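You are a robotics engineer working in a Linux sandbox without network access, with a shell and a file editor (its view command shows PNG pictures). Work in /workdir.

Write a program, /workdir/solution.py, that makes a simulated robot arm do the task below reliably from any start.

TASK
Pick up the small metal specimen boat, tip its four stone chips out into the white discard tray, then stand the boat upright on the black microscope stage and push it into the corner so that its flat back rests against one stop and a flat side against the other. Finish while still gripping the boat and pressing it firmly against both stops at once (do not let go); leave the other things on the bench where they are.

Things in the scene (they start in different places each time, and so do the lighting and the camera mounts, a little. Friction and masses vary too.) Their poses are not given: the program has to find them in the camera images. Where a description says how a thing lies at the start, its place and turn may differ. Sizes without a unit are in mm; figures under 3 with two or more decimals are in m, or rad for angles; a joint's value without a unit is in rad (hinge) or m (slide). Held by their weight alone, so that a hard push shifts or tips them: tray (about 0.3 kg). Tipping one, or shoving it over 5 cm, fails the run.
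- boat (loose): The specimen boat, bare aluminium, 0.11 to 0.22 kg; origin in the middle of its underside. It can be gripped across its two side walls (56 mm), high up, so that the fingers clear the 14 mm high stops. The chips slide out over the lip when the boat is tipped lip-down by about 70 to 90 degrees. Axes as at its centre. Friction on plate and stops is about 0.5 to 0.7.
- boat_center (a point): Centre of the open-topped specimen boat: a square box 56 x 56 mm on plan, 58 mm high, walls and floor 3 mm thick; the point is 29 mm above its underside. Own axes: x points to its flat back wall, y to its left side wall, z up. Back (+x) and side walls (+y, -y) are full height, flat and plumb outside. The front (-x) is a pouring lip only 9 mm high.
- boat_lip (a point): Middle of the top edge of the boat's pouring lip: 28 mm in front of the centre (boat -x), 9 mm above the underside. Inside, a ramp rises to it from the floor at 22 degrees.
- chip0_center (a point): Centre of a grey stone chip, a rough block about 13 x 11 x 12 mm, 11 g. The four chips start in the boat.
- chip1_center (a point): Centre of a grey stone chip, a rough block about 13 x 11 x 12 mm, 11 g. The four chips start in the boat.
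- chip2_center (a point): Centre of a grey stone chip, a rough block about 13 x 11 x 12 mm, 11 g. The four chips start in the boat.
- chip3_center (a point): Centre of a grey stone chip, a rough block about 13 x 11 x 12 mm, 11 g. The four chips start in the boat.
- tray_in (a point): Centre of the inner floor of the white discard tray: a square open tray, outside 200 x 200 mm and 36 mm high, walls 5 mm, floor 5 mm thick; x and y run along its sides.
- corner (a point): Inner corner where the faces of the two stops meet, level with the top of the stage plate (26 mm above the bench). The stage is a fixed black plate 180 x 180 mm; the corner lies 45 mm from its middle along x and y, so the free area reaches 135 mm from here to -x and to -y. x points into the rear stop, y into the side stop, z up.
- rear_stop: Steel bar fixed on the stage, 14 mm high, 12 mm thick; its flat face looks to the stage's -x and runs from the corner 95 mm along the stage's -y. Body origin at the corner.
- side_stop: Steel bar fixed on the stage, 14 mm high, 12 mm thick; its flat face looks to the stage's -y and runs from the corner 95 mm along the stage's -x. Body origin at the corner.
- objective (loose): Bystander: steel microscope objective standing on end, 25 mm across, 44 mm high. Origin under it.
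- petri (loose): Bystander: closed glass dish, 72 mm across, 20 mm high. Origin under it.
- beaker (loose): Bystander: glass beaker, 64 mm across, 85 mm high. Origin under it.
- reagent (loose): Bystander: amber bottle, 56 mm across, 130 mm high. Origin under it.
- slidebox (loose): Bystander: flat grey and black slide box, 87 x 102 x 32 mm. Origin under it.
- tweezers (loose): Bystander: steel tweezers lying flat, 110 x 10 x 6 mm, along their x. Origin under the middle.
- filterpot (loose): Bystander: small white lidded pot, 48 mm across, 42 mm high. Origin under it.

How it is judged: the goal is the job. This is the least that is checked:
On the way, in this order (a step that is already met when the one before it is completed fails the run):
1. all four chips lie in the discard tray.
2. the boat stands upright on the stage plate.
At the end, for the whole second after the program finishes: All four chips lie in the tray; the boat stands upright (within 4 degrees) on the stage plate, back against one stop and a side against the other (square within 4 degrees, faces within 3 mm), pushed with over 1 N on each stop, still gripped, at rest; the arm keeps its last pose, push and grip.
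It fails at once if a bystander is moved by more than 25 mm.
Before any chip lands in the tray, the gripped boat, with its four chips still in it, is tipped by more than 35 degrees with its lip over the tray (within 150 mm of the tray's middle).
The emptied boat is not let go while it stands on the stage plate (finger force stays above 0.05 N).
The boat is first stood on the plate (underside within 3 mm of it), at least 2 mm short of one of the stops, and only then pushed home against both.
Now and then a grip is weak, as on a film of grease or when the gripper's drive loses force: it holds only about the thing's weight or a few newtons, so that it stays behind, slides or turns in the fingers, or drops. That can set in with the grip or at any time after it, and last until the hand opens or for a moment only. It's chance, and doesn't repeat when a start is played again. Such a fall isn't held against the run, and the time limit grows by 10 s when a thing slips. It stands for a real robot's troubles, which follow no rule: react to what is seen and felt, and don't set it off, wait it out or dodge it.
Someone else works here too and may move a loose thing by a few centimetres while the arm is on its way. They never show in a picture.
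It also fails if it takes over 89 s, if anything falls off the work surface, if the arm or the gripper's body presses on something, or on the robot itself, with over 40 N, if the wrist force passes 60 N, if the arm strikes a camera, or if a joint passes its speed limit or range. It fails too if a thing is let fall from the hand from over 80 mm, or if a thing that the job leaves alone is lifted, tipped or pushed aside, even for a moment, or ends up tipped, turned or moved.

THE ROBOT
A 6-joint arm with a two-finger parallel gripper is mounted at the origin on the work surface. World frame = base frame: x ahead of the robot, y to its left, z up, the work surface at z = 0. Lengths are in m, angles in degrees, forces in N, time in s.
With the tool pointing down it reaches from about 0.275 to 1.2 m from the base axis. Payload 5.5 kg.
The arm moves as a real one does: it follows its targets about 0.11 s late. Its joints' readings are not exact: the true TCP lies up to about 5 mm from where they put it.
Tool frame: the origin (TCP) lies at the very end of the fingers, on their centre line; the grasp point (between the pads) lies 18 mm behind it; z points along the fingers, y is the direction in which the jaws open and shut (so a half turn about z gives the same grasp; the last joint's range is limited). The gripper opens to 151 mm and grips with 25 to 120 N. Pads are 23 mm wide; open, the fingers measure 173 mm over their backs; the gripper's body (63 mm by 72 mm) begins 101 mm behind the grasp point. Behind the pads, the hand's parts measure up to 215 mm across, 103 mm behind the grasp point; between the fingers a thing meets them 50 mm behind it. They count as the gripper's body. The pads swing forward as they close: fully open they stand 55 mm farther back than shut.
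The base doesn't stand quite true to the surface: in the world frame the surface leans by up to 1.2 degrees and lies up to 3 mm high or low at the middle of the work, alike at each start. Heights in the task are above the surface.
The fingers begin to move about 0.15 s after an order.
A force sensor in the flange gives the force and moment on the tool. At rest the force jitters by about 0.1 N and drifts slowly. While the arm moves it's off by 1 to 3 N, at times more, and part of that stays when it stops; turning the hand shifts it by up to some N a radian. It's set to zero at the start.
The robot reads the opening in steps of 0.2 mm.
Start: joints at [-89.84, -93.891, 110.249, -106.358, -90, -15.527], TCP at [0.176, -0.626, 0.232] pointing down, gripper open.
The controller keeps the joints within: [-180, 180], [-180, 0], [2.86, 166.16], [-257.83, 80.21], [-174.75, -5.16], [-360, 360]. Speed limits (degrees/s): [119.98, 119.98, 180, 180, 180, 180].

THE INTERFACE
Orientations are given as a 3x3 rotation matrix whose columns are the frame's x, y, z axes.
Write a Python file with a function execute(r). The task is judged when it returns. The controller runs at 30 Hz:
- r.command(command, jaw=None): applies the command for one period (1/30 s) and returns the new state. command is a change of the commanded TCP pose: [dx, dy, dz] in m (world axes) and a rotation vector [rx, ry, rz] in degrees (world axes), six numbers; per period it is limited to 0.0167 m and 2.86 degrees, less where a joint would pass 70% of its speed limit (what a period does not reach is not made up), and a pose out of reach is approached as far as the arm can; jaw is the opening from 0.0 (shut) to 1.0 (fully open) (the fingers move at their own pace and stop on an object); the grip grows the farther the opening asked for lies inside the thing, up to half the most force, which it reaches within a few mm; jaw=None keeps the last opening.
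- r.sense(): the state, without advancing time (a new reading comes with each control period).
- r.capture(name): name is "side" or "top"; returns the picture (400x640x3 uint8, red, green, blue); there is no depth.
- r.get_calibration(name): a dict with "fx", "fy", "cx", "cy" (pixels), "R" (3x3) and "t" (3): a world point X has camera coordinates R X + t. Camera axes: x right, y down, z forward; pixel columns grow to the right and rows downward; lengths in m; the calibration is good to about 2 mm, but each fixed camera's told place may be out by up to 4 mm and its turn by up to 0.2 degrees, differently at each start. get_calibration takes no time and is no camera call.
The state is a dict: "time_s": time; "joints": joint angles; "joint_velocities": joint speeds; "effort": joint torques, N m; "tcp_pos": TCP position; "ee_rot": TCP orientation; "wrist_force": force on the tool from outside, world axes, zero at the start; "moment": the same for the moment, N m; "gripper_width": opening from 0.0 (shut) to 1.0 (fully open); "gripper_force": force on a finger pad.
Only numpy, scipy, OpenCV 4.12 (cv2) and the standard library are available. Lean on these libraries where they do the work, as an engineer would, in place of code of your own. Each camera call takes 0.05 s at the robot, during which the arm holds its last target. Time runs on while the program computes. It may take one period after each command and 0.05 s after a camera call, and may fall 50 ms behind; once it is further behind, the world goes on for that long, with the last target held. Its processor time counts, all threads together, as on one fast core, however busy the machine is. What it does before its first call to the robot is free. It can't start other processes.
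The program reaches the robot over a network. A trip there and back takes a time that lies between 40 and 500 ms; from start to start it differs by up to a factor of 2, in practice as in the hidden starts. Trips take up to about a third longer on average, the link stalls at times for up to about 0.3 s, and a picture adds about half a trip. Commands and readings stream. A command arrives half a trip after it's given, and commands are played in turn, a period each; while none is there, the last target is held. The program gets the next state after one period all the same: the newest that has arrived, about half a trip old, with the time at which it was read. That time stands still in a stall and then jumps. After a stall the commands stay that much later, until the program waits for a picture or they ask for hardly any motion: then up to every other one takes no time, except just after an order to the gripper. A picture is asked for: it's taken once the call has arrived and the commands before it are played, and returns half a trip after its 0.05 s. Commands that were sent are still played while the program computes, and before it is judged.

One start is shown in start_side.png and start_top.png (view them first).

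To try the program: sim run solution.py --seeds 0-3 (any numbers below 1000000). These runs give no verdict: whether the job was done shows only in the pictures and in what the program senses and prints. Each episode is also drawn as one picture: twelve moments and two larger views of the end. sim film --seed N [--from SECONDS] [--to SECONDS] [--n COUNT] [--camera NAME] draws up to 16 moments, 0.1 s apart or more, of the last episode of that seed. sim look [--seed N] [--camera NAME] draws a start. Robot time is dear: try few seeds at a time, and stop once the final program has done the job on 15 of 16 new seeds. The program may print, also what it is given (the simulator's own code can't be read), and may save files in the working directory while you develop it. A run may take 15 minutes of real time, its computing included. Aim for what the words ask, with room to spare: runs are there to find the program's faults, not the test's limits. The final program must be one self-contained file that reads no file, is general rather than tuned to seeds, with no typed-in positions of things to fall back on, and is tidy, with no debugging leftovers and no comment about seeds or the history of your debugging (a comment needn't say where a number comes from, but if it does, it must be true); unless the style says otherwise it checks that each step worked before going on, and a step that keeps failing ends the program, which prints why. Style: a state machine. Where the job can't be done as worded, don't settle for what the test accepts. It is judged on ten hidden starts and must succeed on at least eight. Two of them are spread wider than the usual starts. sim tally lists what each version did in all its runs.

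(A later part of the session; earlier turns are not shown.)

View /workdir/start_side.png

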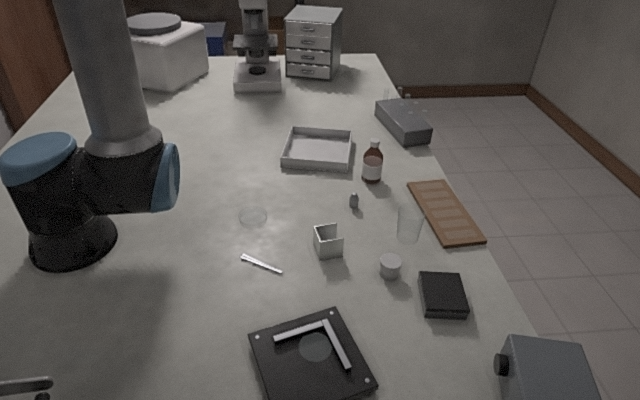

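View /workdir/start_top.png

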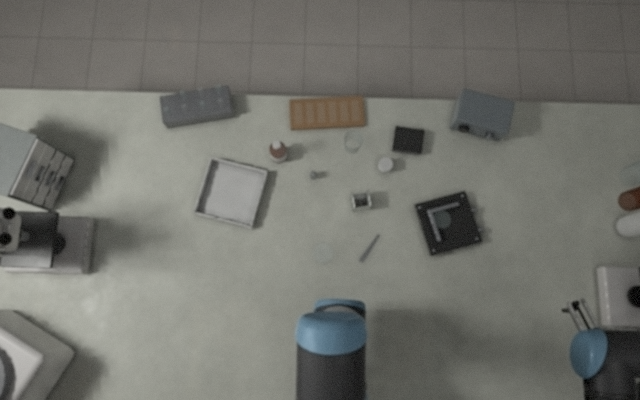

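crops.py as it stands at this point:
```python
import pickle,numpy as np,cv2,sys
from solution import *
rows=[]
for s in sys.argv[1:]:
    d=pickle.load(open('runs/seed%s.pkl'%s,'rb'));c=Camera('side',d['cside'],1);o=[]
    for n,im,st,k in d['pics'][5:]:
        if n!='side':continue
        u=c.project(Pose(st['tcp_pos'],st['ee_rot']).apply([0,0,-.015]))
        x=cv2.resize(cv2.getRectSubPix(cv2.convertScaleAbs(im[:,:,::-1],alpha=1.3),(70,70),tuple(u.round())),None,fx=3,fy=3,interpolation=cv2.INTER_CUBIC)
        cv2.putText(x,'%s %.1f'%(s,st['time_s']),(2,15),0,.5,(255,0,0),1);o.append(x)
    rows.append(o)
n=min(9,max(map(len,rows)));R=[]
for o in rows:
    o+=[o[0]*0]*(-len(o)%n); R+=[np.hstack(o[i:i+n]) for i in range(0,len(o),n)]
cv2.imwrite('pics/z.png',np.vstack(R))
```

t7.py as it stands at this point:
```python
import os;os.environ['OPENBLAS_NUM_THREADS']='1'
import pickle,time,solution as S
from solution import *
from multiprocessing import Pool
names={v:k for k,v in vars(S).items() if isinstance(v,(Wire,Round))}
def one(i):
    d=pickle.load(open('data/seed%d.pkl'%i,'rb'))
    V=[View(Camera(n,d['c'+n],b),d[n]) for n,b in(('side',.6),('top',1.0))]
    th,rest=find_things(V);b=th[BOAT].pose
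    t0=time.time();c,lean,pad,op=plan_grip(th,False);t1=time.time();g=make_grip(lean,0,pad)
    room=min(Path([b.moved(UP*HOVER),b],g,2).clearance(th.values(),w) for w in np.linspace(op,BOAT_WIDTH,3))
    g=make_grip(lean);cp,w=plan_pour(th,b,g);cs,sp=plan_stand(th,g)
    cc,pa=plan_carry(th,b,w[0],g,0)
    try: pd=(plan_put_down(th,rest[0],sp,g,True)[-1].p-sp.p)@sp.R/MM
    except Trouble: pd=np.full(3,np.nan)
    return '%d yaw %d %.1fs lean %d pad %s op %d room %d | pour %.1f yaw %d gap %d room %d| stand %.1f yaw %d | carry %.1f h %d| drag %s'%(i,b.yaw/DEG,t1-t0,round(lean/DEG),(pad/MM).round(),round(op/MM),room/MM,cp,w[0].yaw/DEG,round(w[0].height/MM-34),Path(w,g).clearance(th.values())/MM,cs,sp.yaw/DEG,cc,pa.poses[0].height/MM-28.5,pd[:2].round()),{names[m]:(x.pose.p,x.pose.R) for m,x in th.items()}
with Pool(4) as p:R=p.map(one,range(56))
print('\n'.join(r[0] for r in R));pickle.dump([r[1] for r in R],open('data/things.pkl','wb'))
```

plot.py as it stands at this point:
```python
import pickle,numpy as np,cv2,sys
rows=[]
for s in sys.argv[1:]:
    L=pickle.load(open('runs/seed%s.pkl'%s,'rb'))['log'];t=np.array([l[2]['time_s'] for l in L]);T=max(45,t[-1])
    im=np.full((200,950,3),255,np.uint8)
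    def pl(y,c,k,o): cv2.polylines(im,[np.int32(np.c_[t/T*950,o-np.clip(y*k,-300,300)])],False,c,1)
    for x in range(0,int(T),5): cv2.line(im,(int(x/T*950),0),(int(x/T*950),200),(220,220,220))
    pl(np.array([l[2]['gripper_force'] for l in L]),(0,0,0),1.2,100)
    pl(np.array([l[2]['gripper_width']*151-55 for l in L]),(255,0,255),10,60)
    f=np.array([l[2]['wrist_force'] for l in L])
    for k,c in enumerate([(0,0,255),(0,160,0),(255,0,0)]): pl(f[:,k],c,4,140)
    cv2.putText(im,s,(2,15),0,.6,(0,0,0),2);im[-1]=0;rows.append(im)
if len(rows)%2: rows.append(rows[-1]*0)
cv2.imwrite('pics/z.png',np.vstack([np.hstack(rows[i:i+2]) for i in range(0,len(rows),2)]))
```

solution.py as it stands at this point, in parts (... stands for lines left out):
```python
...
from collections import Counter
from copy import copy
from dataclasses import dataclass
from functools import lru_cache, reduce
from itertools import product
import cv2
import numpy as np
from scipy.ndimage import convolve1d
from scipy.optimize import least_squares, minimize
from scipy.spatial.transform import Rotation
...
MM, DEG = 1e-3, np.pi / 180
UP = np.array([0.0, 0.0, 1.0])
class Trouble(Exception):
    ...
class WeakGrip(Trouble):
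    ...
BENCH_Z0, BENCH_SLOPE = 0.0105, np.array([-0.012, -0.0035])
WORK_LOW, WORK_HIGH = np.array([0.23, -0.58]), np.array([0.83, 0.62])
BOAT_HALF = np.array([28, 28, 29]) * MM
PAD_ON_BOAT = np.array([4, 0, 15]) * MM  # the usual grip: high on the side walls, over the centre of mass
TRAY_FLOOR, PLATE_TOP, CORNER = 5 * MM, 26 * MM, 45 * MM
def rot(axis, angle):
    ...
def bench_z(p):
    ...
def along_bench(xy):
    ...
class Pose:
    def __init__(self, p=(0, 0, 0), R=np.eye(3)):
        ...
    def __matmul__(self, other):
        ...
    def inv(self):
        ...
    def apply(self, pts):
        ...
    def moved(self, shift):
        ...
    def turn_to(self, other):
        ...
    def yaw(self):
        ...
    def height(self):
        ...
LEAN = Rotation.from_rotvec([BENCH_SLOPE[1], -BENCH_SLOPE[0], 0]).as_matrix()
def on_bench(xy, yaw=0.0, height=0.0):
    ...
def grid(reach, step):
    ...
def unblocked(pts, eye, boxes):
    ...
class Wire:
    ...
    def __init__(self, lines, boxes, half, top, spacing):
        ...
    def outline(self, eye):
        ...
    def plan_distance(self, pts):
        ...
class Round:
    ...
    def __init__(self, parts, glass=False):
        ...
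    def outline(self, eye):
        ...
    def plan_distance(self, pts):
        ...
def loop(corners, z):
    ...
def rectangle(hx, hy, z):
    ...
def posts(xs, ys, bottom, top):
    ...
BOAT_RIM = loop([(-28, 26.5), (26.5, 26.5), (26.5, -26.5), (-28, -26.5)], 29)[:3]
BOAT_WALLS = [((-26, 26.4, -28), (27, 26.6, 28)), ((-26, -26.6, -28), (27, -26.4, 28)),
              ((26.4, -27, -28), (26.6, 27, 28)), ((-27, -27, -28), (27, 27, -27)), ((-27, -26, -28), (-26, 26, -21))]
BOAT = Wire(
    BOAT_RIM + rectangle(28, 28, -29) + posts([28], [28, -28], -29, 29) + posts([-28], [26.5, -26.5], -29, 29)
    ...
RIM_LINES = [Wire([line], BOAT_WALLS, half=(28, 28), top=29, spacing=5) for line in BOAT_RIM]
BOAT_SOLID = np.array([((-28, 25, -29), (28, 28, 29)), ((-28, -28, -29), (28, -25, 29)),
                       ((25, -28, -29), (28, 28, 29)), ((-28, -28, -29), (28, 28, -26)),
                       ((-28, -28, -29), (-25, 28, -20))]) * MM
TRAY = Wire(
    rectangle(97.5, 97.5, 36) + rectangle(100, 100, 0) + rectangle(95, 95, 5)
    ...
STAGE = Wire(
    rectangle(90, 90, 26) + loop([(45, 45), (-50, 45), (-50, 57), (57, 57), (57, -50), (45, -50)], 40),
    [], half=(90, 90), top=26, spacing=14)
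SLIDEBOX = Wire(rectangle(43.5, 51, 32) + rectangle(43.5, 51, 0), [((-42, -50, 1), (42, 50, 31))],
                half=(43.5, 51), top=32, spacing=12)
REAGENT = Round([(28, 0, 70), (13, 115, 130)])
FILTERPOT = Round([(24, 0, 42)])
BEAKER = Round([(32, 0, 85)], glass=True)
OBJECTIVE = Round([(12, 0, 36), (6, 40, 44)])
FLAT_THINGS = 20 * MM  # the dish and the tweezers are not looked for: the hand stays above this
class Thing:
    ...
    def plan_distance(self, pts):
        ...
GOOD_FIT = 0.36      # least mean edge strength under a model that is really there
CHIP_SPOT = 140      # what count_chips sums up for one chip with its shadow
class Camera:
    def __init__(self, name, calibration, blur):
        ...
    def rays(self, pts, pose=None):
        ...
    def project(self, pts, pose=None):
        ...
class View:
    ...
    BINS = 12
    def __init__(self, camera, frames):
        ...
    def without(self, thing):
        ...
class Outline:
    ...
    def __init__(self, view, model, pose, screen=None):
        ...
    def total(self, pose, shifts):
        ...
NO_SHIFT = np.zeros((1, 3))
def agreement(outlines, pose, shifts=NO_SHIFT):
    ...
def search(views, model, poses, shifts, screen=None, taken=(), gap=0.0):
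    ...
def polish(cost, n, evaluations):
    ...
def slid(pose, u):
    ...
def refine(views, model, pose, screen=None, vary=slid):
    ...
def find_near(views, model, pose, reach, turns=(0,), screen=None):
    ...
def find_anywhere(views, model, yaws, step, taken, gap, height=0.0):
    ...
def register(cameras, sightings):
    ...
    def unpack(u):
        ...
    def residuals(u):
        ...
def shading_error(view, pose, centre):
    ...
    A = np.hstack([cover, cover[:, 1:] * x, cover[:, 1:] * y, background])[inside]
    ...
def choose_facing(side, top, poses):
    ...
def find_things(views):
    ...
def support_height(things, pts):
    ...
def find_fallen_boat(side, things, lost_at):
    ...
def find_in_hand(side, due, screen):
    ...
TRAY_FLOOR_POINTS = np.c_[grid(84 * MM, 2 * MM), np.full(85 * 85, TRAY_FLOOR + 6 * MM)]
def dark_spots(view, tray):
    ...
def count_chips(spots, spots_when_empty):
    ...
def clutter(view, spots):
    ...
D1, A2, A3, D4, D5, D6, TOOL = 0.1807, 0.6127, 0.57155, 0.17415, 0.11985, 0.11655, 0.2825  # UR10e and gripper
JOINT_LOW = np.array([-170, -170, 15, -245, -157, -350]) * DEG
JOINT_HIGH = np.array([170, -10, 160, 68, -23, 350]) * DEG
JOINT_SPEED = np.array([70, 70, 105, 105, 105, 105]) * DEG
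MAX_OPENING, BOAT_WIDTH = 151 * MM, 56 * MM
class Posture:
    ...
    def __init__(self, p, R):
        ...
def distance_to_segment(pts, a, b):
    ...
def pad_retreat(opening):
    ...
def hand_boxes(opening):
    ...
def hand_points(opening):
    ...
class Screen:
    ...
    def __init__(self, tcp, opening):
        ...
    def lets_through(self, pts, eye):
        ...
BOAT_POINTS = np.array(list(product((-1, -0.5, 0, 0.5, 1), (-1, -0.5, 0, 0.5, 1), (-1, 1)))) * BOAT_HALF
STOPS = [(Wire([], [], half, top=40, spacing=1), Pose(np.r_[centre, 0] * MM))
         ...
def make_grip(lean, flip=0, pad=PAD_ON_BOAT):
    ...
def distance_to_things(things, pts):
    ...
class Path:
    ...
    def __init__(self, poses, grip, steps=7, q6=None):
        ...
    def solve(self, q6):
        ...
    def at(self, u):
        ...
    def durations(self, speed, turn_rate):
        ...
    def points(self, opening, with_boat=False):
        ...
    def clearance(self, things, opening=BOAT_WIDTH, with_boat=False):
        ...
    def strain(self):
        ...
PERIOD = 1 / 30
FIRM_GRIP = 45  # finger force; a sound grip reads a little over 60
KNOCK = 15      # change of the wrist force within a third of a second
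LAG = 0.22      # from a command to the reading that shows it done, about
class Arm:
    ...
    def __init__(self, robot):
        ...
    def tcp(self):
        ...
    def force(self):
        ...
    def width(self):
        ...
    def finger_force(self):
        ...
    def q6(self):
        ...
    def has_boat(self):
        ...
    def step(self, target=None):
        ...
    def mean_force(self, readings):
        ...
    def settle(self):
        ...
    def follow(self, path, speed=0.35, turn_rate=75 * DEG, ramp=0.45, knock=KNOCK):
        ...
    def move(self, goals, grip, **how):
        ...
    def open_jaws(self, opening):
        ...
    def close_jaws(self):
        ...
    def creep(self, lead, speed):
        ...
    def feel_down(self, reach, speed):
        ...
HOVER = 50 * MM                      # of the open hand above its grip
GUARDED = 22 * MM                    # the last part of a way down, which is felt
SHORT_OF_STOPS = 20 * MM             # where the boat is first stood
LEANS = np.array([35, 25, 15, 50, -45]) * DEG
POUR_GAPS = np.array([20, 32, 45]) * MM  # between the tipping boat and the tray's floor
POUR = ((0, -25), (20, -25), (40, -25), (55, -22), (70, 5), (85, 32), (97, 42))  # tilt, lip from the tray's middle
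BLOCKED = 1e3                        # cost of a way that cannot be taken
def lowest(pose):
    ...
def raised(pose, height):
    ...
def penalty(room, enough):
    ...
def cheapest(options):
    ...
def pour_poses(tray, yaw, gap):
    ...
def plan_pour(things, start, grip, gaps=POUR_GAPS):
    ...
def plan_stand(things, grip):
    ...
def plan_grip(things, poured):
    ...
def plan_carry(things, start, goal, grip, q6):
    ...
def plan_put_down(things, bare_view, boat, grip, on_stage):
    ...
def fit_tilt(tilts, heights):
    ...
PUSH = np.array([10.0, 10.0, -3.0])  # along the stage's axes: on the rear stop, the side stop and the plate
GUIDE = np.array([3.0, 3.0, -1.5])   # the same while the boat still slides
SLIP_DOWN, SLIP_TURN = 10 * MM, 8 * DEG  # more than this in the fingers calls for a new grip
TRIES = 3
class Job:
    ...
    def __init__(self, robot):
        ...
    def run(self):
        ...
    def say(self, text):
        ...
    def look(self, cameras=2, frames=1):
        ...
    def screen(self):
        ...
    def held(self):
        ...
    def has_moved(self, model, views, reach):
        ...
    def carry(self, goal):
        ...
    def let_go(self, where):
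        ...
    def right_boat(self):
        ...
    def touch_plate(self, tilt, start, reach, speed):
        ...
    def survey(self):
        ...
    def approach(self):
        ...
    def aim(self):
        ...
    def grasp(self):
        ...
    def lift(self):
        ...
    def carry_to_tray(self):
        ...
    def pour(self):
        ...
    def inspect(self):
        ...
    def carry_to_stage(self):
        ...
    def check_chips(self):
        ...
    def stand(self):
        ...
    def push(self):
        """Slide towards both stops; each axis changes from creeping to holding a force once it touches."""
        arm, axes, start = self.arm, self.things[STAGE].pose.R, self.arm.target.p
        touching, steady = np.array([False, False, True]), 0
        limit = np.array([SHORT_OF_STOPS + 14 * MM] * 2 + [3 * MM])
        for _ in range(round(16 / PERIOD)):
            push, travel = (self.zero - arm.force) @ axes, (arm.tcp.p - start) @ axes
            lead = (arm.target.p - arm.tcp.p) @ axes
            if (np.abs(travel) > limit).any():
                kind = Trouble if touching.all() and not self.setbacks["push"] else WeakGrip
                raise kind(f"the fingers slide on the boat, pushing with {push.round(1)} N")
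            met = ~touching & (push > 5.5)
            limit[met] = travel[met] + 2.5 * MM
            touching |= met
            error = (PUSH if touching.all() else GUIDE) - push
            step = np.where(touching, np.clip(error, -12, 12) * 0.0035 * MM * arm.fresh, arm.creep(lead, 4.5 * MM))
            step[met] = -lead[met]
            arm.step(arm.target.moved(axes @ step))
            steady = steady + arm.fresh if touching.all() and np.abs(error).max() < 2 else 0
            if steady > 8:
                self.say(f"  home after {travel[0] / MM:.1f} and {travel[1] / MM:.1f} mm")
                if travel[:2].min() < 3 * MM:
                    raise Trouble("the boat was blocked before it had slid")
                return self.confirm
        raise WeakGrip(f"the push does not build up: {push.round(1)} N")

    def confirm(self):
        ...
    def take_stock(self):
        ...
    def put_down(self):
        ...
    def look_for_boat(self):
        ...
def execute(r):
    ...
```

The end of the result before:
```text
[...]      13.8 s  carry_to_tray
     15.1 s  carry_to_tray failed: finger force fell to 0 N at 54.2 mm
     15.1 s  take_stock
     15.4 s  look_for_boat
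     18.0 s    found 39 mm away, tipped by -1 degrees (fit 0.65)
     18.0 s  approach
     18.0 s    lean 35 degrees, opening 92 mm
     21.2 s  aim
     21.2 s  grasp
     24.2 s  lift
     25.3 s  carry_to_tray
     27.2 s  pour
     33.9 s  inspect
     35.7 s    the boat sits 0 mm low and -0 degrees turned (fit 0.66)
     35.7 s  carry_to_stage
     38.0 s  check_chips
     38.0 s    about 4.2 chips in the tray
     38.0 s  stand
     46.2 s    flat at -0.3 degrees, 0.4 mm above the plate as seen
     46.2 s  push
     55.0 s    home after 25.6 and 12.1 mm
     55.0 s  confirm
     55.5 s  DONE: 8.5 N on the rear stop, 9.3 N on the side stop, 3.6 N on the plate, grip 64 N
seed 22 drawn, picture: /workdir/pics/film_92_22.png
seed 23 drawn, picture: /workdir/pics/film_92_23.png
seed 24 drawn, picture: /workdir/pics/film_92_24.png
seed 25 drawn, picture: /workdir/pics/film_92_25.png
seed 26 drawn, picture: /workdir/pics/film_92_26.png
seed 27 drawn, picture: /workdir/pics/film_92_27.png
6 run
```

```bash
cd /workdir; python3 crops.py 23 22 25 26; cp pics/z.png pics/z2.png; python3 plot.py 22 23 24 25 26 27
```

View /workdir/pics/z2.png

View /workdir/pics/z.png

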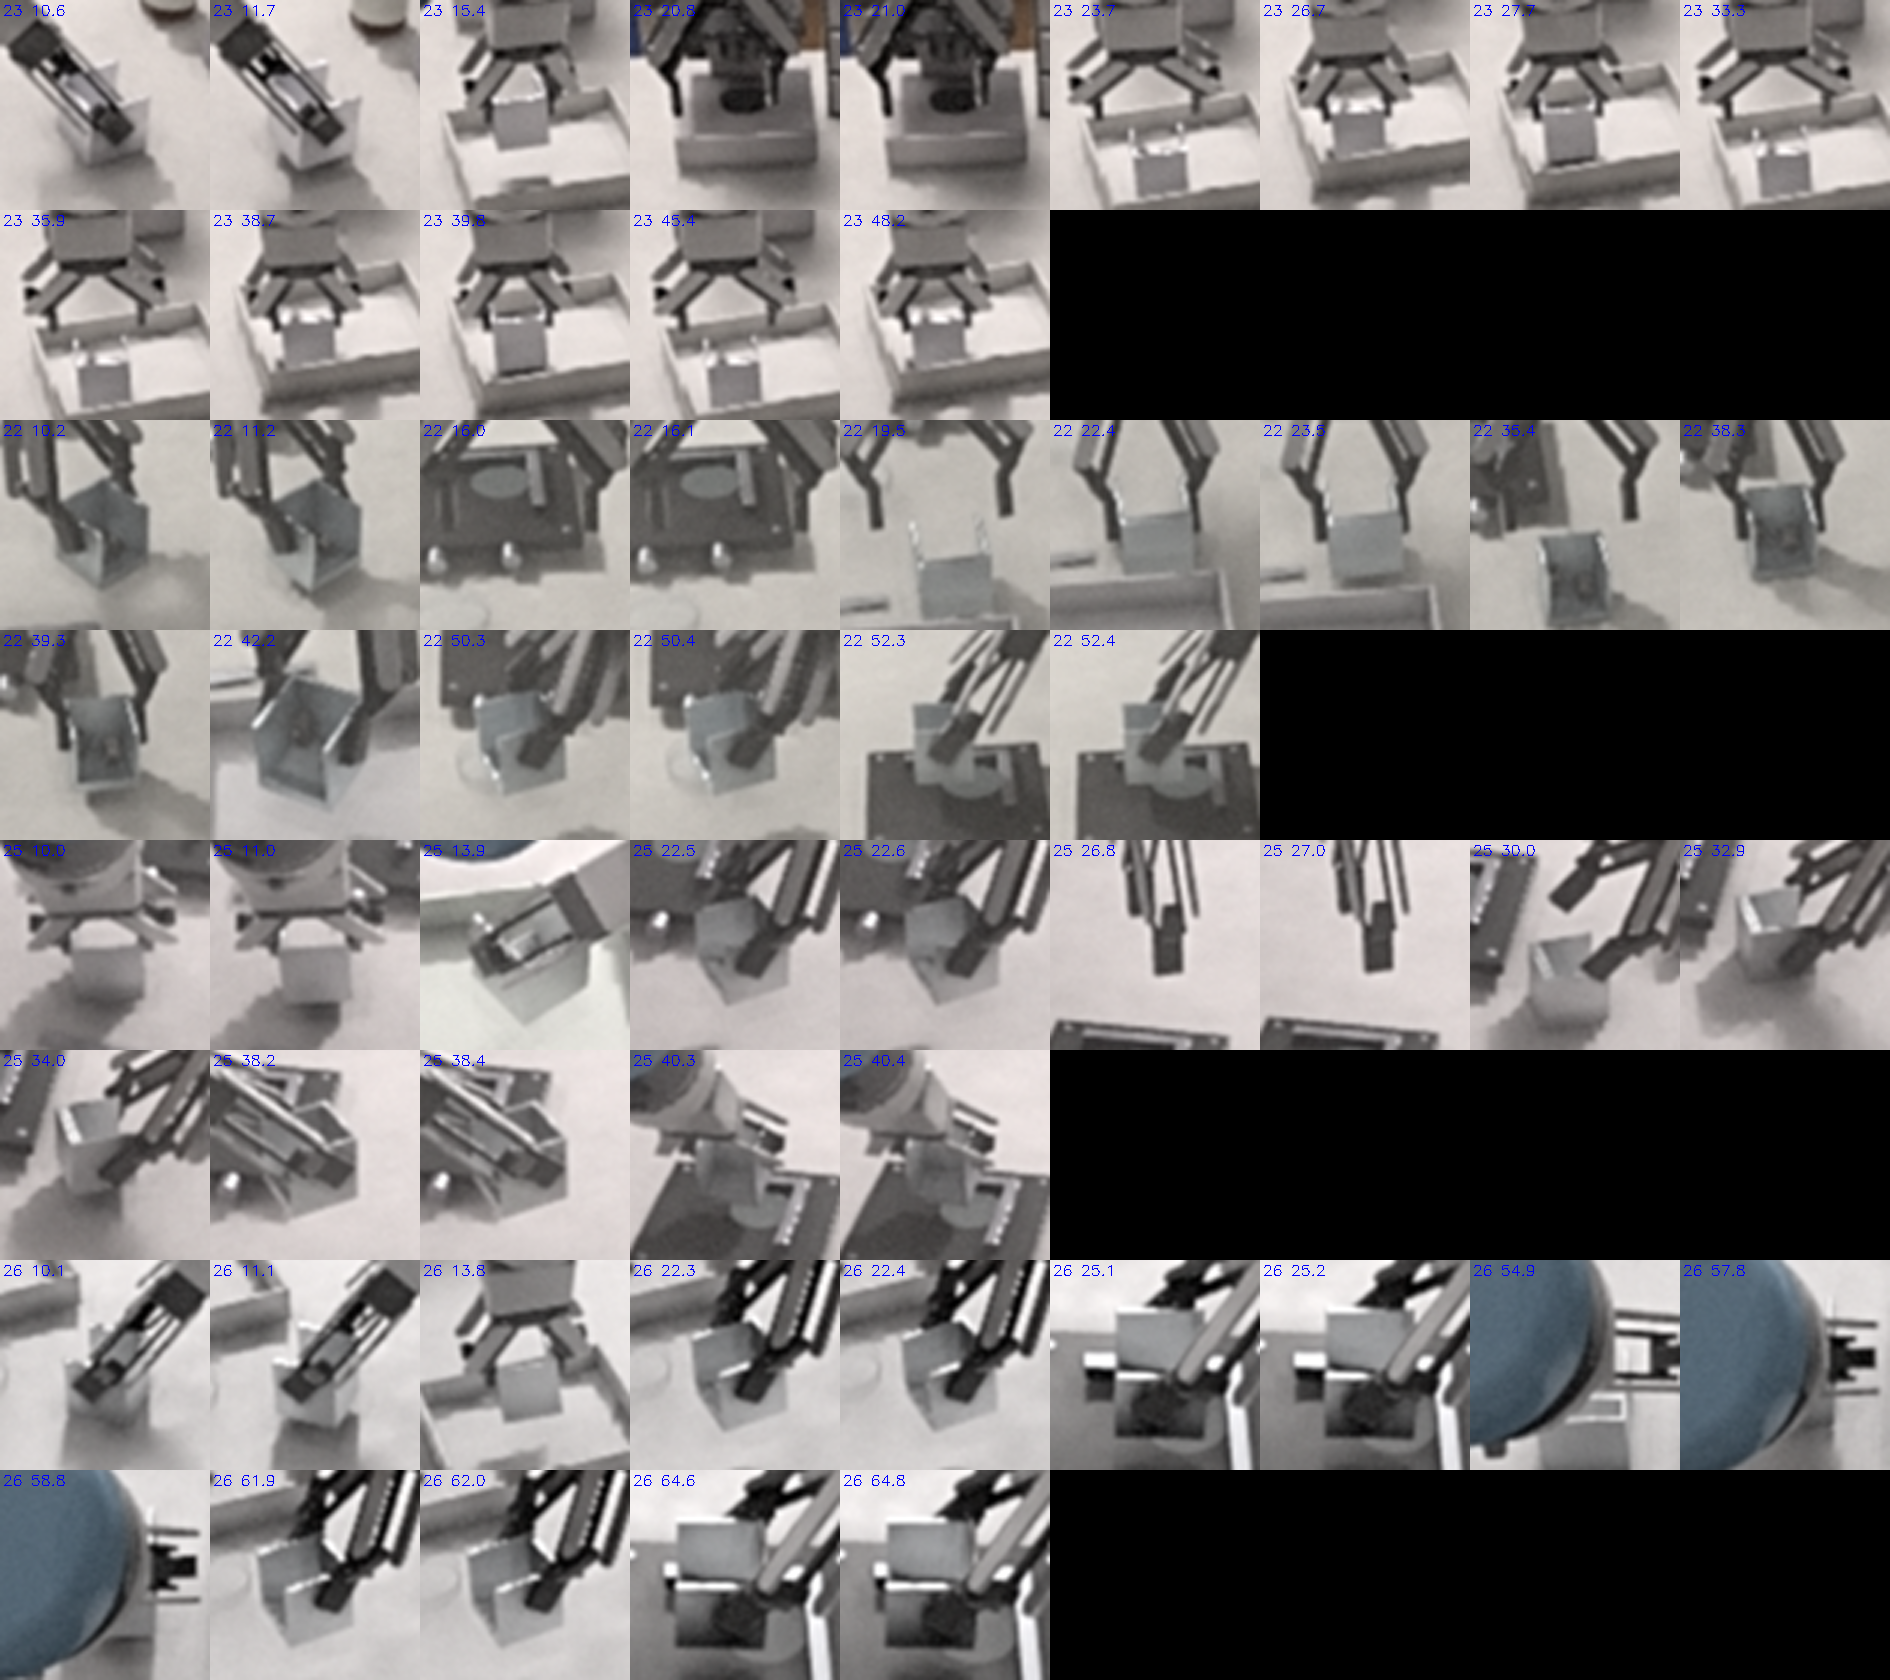

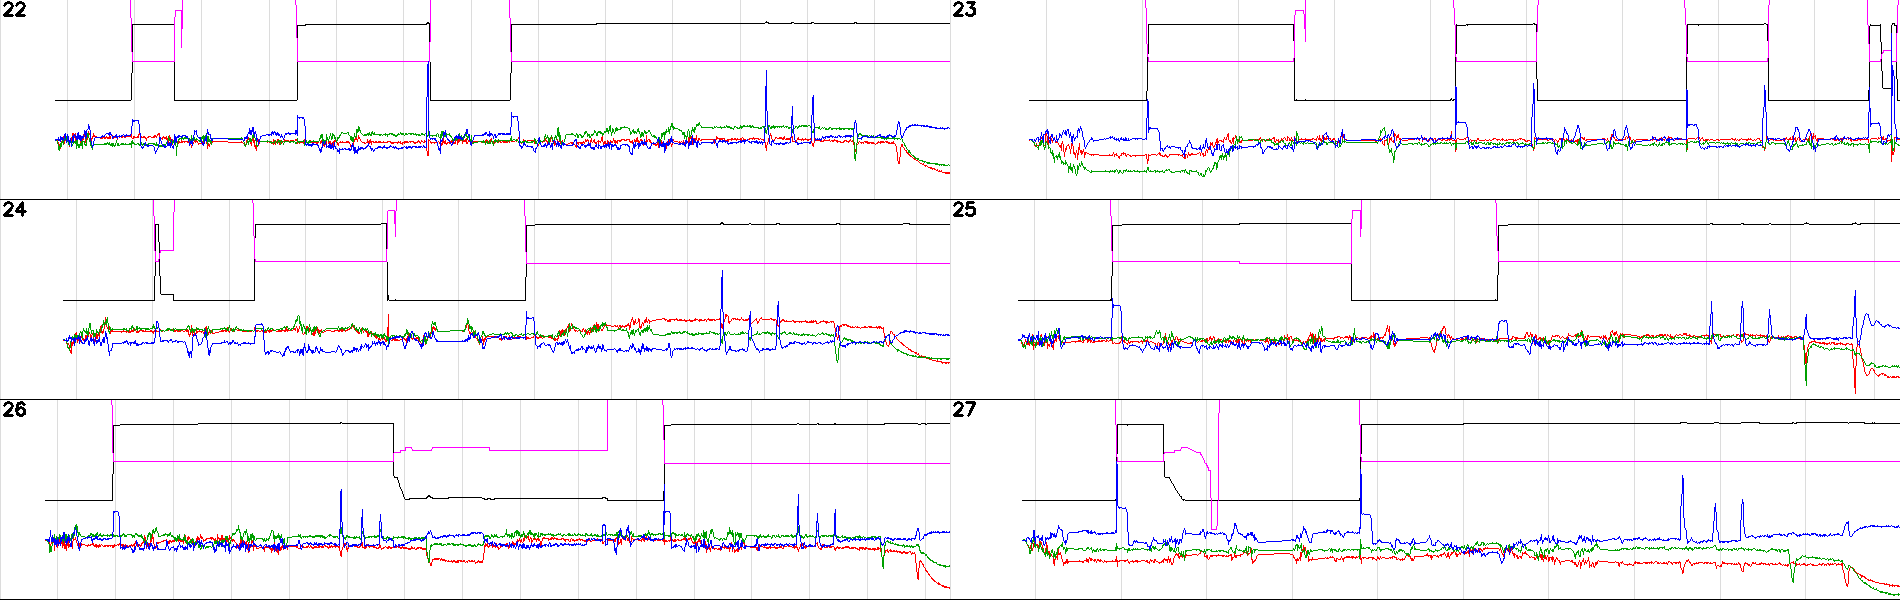

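```bash
cd /workdir; cat > t8.py <<'E'
import os;os.environ['OPENBLAS_NUM_THREADS']='1'
import pickle,sys
from solution import *
from multiprocessing import Pool
BOAT_SKIN = np.vstack([np.insert(grid(27, 3), k, s, axis=1) for k in range(3) for s in (-27, 27)]) * MM
def lag_behind(before, after, boat, rise, screens):
    camera=before.camera; pts = boat.apply(BOAT_SKIN)
    pts=pts[screens[0].lets_through(pts,camera.pose.p)&screens[1].lets_through(pts,camera.pose.p)]
    if len(pts)<100: return None
    lags=np.arange(-2*MM,rise+MM,MM)
    a=cv2.remap(before.gray,np.float32(camera.project(pts))[None],None,cv2.INTER_LINEAR)
    b=cv2.remap(after.gray,np.float32(camera.project(pts+(rise-lags)[:,None,None]*UP)),None,cv2.INTER_LINEAR)
    e=np.abs(a-b).mean(1);return round(lags[e.argmin()]/MM),e.min().round(1),e[lags<5*MM].min().round(1),e[-2].round(1),len(pts)
def one(s):
    d=pickle.load(open('runs/seed%s.pkl'%s,'rb'));cams=[Camera(n,d['c'+n],b) for n,b in(('side',.6),('top',1.))]
    P=d['pics'];v=[View(c,[p[1] for p in P[:4] if p[0]==c.name]) for c in cams];th,_=find_things(v);out=[]
    for a,b in zip(P,P[1:]):
        T=[Pose(x[2]['tcp_pos'],x[2]['ee_rot']) for x in(a,b)];dz=T[1].p-T[0].p
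        if a[0]==b[0]=='side' and a[2]['gripper_width']<.39 and 0.012<dz[2]<.018 and np.linalg.norm(dz[:2])<.002:
            y=T[0].R[:,1];pad=T[0].apply([0,0,-.023]);sc=[Screen(t,.056) for t in T];va,vb=View(cams[0],[a[1]]),View(cams[0],[b[1]])
            h=.029+support_height(th,pad[None])[0]
            f,seen=max((find_near([va],BOAT,on_bench(pad,np.arctan2(-k*y[0],k*y[1]),h),.014,screen=sc[0]) for k in(1,-1)),key=lambda x:x[0])
            out.append((s,y[:2],(seen.p-T[0].p)@y/MM,f,lag_behind(va,vb,seen,dz[2],sc),len(out)))
    return out
with Pool(4) as p:R=sum(p.map(one,range(28)),[])
for r in R:print(r[0],r[1].round(2),round(r[2],1),round(r[3],2),r[4])
R=[r for r in R if r[5]==0];A=np.array([r[1] for r in R]);b=np.array([r[2] for r in R]);x=np.linalg.lstsq(A,b)[0];print(x,np.sqrt((b**2).mean()),(b-A@x).std())
E
python3 t8.py | sed 's/np.float32//g'; grep -A30 -E "^seed" all.log | grep -E "home after" | awk '{x+=$5;y+=$7;n++}END{print x/n,y/n}'
```

```text
0 [-0.54  0.84] 0.7 0.57 (0, (10.5), (10.5), (24.1), 1677)
1 [-0.99 -0.11] 1.0 0.63 (13, (9.6), (12.0), (9.8), 821)
2 [-0.71 -0.7 ] -1.3 0.56 (14, (19.2), (20.5), (19.2), 467)
3 [-0.27 -0.96] -0.3 0.61 (0, (13.7), (13.7), (20.8), 1183)
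4 [-0.94 -0.34] 2.8 0.56 (0, (12.3), (12.3), (28.7), 1834)
5 [-0.78 -0.63] 0.3 0.54 (9, (11.0), (13.0), (11.6), 697)
6 [-0.5   0.87] 1.0 0.6 (0, (7.6), (7.6), (14.9), 1623)
7 [-0.8 -0.6] -1.0 0.43 (15, (9.9), (15.3), (9.9), 613)
8 [-0.99  0.1 ] -0.0 0.66 (0, (12.0), (12.0), (21.1), 2037)
9 [-0.41  0.91] 2.0 0.52 (15, (9.8), (12.4), (9.8), 736)
10 [-0.92 -0.39] -1.3 0.52 (15, (5.2), (9.3), (5.5), 816)
11 [ 0.02 -1.  ] -2.5 0.72 (0, (6.9), (6.9), (13.2), 1003)
12 [-0.79 -0.62] -1.0 0.62 (-1, (8.9), (8.9), (16.7), 1702)
13 [-0.84  0.55] 0.6 0.5 (14, (7.8), (10.9), (7.8), 996)
14 [-0.49  0.87] -2.4 0.66 (0, (11.5), (11.5), (21.0), 523)
15 [-0.95 -0.32] -0.1 0.5 (16, (10.0), (14.5), (10.0), 802)
16 [-0.66  0.75] -6.7 0.56 (-1, (10.1), (10.1), (12.2), 301)
17 [ 0.06 -1.  ] -5.2 0.6 (0, (8.6), (8.6), (17.2), 1114)
18 [-0.95  0.32] 2.0 0.62 (1, (9.6), (9.6), (15.4), 1880)
19 [ 0.14 -0.99] -1.6 0.66 (0, (13.2), (13.2), (18.7), 624)
20 [-0.87  0.49] 0.2 0.5 (16, (11.6), (16.3), (11.6), 676)
20 [ 0.34 -0.94] 2.8 0.54 (0, (11.5), (11.5), (23.2), 1533)
21 [-0.96 -0.27] 0.6 0.59 (16, (11.0), (18.3), (11.3), 652)
22 [-0.82 -0.58] 3.4 0.6 (0, (7.4), (7.4), (11.7), 1728)
22 [-1.   -0.06] 2.3 0.61 (1, (6.1), (6.1), (10.9), 1939)
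22 [-1.   -0.06] 4.2 0.61 (2, (6.1), (6.1), (12.4), 1886)
23 [-0.34  0.94] 0.7 0.57 (10, (14.1), (16.1), (15.0), 659)
23 [-1.   -0.05] 3.8 0.53 (0, (19.9), (19.9), (22.7), 1784)
23 [-1.   -0.05] 7.3 0.55 (3, (18.8), (18.8), (19.5), 1395)
24 [-0.66  0.75] 2.1 0.55 (0, (15.4), (15.4), (25.1), 1644)
24 [-0.64  0.77] -0.6 0.6 (0, (5.4), (5.4), (21.5), 1024)
25 [-1.    0.05] 0.6 0.54 (15, (8.1), (10.1), (8.1), 1010)
25 [ 0.15 -0.99] -3.2 0.53 (0, (10.7), (10.7), (16.9), 1526)
26 [-0.48 -0.88] 8.2 0.45 (13, (15.5), (18.3), (15.8), 828)
26 [-0.99  0.12] 12.0 0.0 None
27 [-0.36  0.93] 1.5 0.65 (-1, (9.0), (9.0), (19.2), 1434)
27 [-0.54  0.84] 0.9 0.57 (0, (7.5), (7.5), (19.8), 1659)
[-0.64429198  0.17197746] 2.6541063582034496 2.59871680193781
22.3167 15.2
```

```bash
cd /workdir; cat > t9.py <<'E'
import os;os.environ['OPENBLAS_NUM_THREADS']='1'
import pickle,sys
from solution import *
from multiprocessing import Pool
def one(s):
    d=pickle.load(open('runs/seed%s.pkl'%s,'rb'));cams=[Camera(n,d['c'+n],b) for n,b in(('side',.6),('top',1.))]
    P=d['pics'];v=[View(c,[p[1] for p in P[:4] if p[0]==c.name]) for c in cams];th,_=find_things(v);out=[];T=th[TRAY].pose
    for a,b in zip(P[4:],P[5:]):
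        if a[0]=='side' and b[0]=='top':
            sc=Screen(Pose(a[2]['tcp_pos'],a[2]['ee_rot']),a[2]['gripper_width']*.151);V=[View(cams[0],[a[1]]),View(cams[1],[b[1]])]
            here,hp=find_near(V,TRAY,T,2*MM,screen=sc);s2,p=find_near(V,TRAY,T,.06,np.arange(-35,36,5)*DEG,sc)
            out.append('%d t%.1f share %s here %.2f(%d) best %.2f shift %s turn %.0f'%(s,a[2]['time_s'],[float(round(Outline(x,TRAY,T,sc).share,2)) for x in V],here,np.linalg.norm(hp.p-T.p)/MM,s2,((p.p-T.p)/MM).round()[:2],T.turn_to(p)[2]/DEG))
    return out
with Pool(4) as p:print('\n'.join(sum(p.map(one,range(14,28)),[])))
E
python3 t9.py
```

```text
14 t8.2 share [0.38, 1.0] here 0.85(0) best 0.85 shift [-0. -0.] turn 0
14 t15.8 share [0.86, 0.79] here 0.77(0) best 0.77 shift [-0. -0.] turn 0
14 t27.4 share [1.0, 1.0] here 0.83(0) best 0.83 shift [ 0. -0.] turn 0
14 t32.8 share [0.9, 0.83] here 0.74(0) best 0.74 shift [-0. -1.] turn -0
14 t44.3 share [1.0, 1.0] here 0.82(0) best 0.82 shift [0. 0.] turn 0
15 t7.5 share [0.07, 1.0] here 0.73(0) best 0.73 shift [-1. -0.] turn 0
15 t13.8 share [0.07, 1.0] here 0.73(0) best 0.73 shift [-1. -0.] turn -0
15 t21.6 share [0.94, 0.62] here 0.66(0) best 0.66 shift [-0.  1.] turn 0
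15 t33.8 share [0.0, 1.0] here 0.74(0) best 0.74 shift [-1. -0.] turn -0
16 t8.2 share [0.72, 1.0] here 0.78(0) best 0.78 shift [-0.  0.] turn 0
16 t15.6 share [0.76, 0.74] here 0.57(4) best 0.69 shift [18. -4.] turn -1
16 t17.0 share [0.76, 0.77] here 0.58(4) best 0.73 shift [19. -4.] turn -0
16 t29.1 share [0.0, 1.0] here 0.65(5) best 0.77 shift [20. -4.] turn -0
17 t7.3 share [1.0, 1.0] here 0.70(0) best 0.70 shift [-0.  0.] turn -0
17 t15.5 share [1.0, 1.0] here 0.71(0) best 0.71 shift [-0.  0.] turn -0
17 t22.6 share [0.88, 0.15] here 0.64(0) best 0.64 shift [0. 0.] turn -0
17 t33.8 share [1.0, 1.0] here 0.70(0) best 0.70 shift [-0.  0.] turn -0
18 t7.3 share [1.0, 1.0] here 0.75(0) best 0.75 shift [-0. -0.] turn 0
18 t14.7 share [0.92, 0.39] here 0.36(21) best 0.68 shift [31. 16.] turn -0
18 t16.1 share [0.94, 0.42] here 0.50(27) best 0.68 shift [31. 17.] turn -0
18 t28.0 share [1.0, 1.0] here 0.74(34) best 0.75 shift [30. 17.] turn 0
19 t7.3 share [0.62, 1.0] here 0.82(0) best 0.82 shift [-0.  0.] turn -0
19 t14.4 share [0.95, 0.64] here 0.72(1) best 0.72 shift [0. 2.] turn -0
19 t26.0 share [1.0, 1.0] here 0.84(0) best 0.84 shift [0. 1.] turn -0
20 t7.1 share [0.7, 1.0] here 0.71(26) best 0.71 shift [-22.  16.] turn -1
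20 t13.8 share [0.92, 0.77] here 0.62(24) best 0.65 shift [-19.  15.] turn 1
20 t29.3 share [0.73, 1.0] here 0.69(26) best 0.69 shift [-22.  16.] turn -1
20 t36.1 share [0.92, 0.88] here 0.59(25) best 0.60 shift [-21.  15.] turn 0
20 t47.3 share [0.81, 1.0] here 0.70(25) best 0.70 shift [-21.  16.] turn -0
21 t6.8 share [0.0, 1.0] here 0.58(1) best 0.59 shift [-12.   4.] turn -1
21 t14.3 share [0.95, 0.75] here 0.65(0) best 0.65 shift [-1.  1.] turn -1
21 t26.3 share [0.0, 1.0] here 0.58(0) best 0.60 shift [-11.   3.] turn -2
22 t7.2 share [1.0, 1.0] here 0.72(0) best 0.72 shift [-0.  0.] turn -0
22 t16.1 share [1.0, 0.25] here 0.74(0) best 0.74 shift [1. 1.] turn -0
22 t19.5 share [1.0, 1.0] here 0.76(0) best 0.76 shift [0. 0.] turn -0
22 t35.4 share [1.0, 1.0] here 0.75(0) best 0.75 shift [0. 0.] turn -0
22 t42.2 share [0.91, 0.43] here 0.66(0) best 0.66 shift [-1.  1.] turn -0
22 t52.4 share [1.0, 1.0] here 0.75(0) best 0.75 shift [ 0. -0.] turn -0
23 t7.7 share [0.31, 1.0] here 0.73(0) best 0.73 shift [-0.  0.] turn 0
23 t15.4 share [0.95, 0.66] here 0.65(26) best 0.67 shift [21. 16.] turn 1
23 t21.0 share [1.0, 0.19] here 0.67(24) best 0.68 shift [18. 16.] turn 0
23 t23.7 share [0.97, 0.69] here 0.62(25) best 0.65 shift [20. 17.] turn 0
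23 t33.3 share [0.97, 0.69] here 0.58(23) best 0.66 shift [21. 17.] turn 0
23 t35.9 share [0.96, 0.71] here 0.64(26) best 0.66 shift [21. 17.] turn 1
23 t45.4 share [0.96, 0.71] here 0.60(24) best 0.66 shift [21. 16.] turn 1
24 t7.5 share [1.0, 1.0] here 0.74(34) best 0.74 shift [-32. -14.] turn 0
24 t14.1 share [1.0, 1.0] here 0.52(32) best 0.73 shift [-32. -14.] turn 0
24 t21.6 share [0.87, 0.13] here 0.26(7) best 0.75 shift [-30. -13.] turn 0
24 t28.9 share [1.0, 0.1] here 0.29(11) best 0.76 shift [-31. -13.] turn 0
24 t32.0 share [0.78, 0.8] here 0.22(4) best 0.72 shift [-32. -14.] turn 0
24 t43.0 share [1.0, 1.0] here 0.52(31) best 0.74 shift [-32. -14.] turn 0
25 t7.1 share [1.0, 0.54] here 0.75(0) best 0.75 shift [-0.  1.] turn -0
25 t13.9 share [0.78, 0.75] here 0.72(0) best 0.72 shift [-0.  0.] turn -0
25 t27.0 share [1.0, 1.0] here 0.77(0) best 0.77 shift [0. 1.] turn 0
25 t30.0 share [1.0, 0.79] here 0.67(0) best 0.67 shift [0. 0.] turn -0
25 t40.4 share [1.0, 0.95] here 0.77(0) best 0.77 shift [0. 0.] turn -0
26 t7.2 share [1.0, 1.0] here 0.75(0) best 0.75 shift [-0. -0.] turn -1
26 t13.8 share [0.93, 0.68] here 0.68(0) best 0.68 shift [-0.  0.] turn -0
26 t25.2 share [1.0, 1.0] here 0.76(0) best 0.76 shift [-0.  0.] turn 0
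26 t54.9 share [0.5, 1.0] here 0.77(0) best 0.77 shift [-0.  0.] turn 0
26 t64.8 share [1.0, 1.0] here 0.76(0) best 0.76 shift [-0.  0.] turn -0
27 t7.1 share [1.0, 0.64] here 0.71(32) best 0.72 shift [-26.  19.] turn -0
27 t14.0 share [0.89, 0.16] here 0.53(25) best 0.68 shift [-26.  19.] turn -0
27 t18.4 share [1.0, 0.1] here 0.54(26) best 0.71 shift [-27.  19.] turn -0
27 t21.4 share [0.81, 0.23] here 0.62(30) best 0.69 shift [-26.  19.] turn -0
27 t27.4 share [0.89, 0.18] here 0.38(25) best 0.65 shift [-27.  18.] turn -0
27 t38.3 share [1.0, 1.0] here 0.71(32) best 0.72 shift [-26.  19.] turn -0
```

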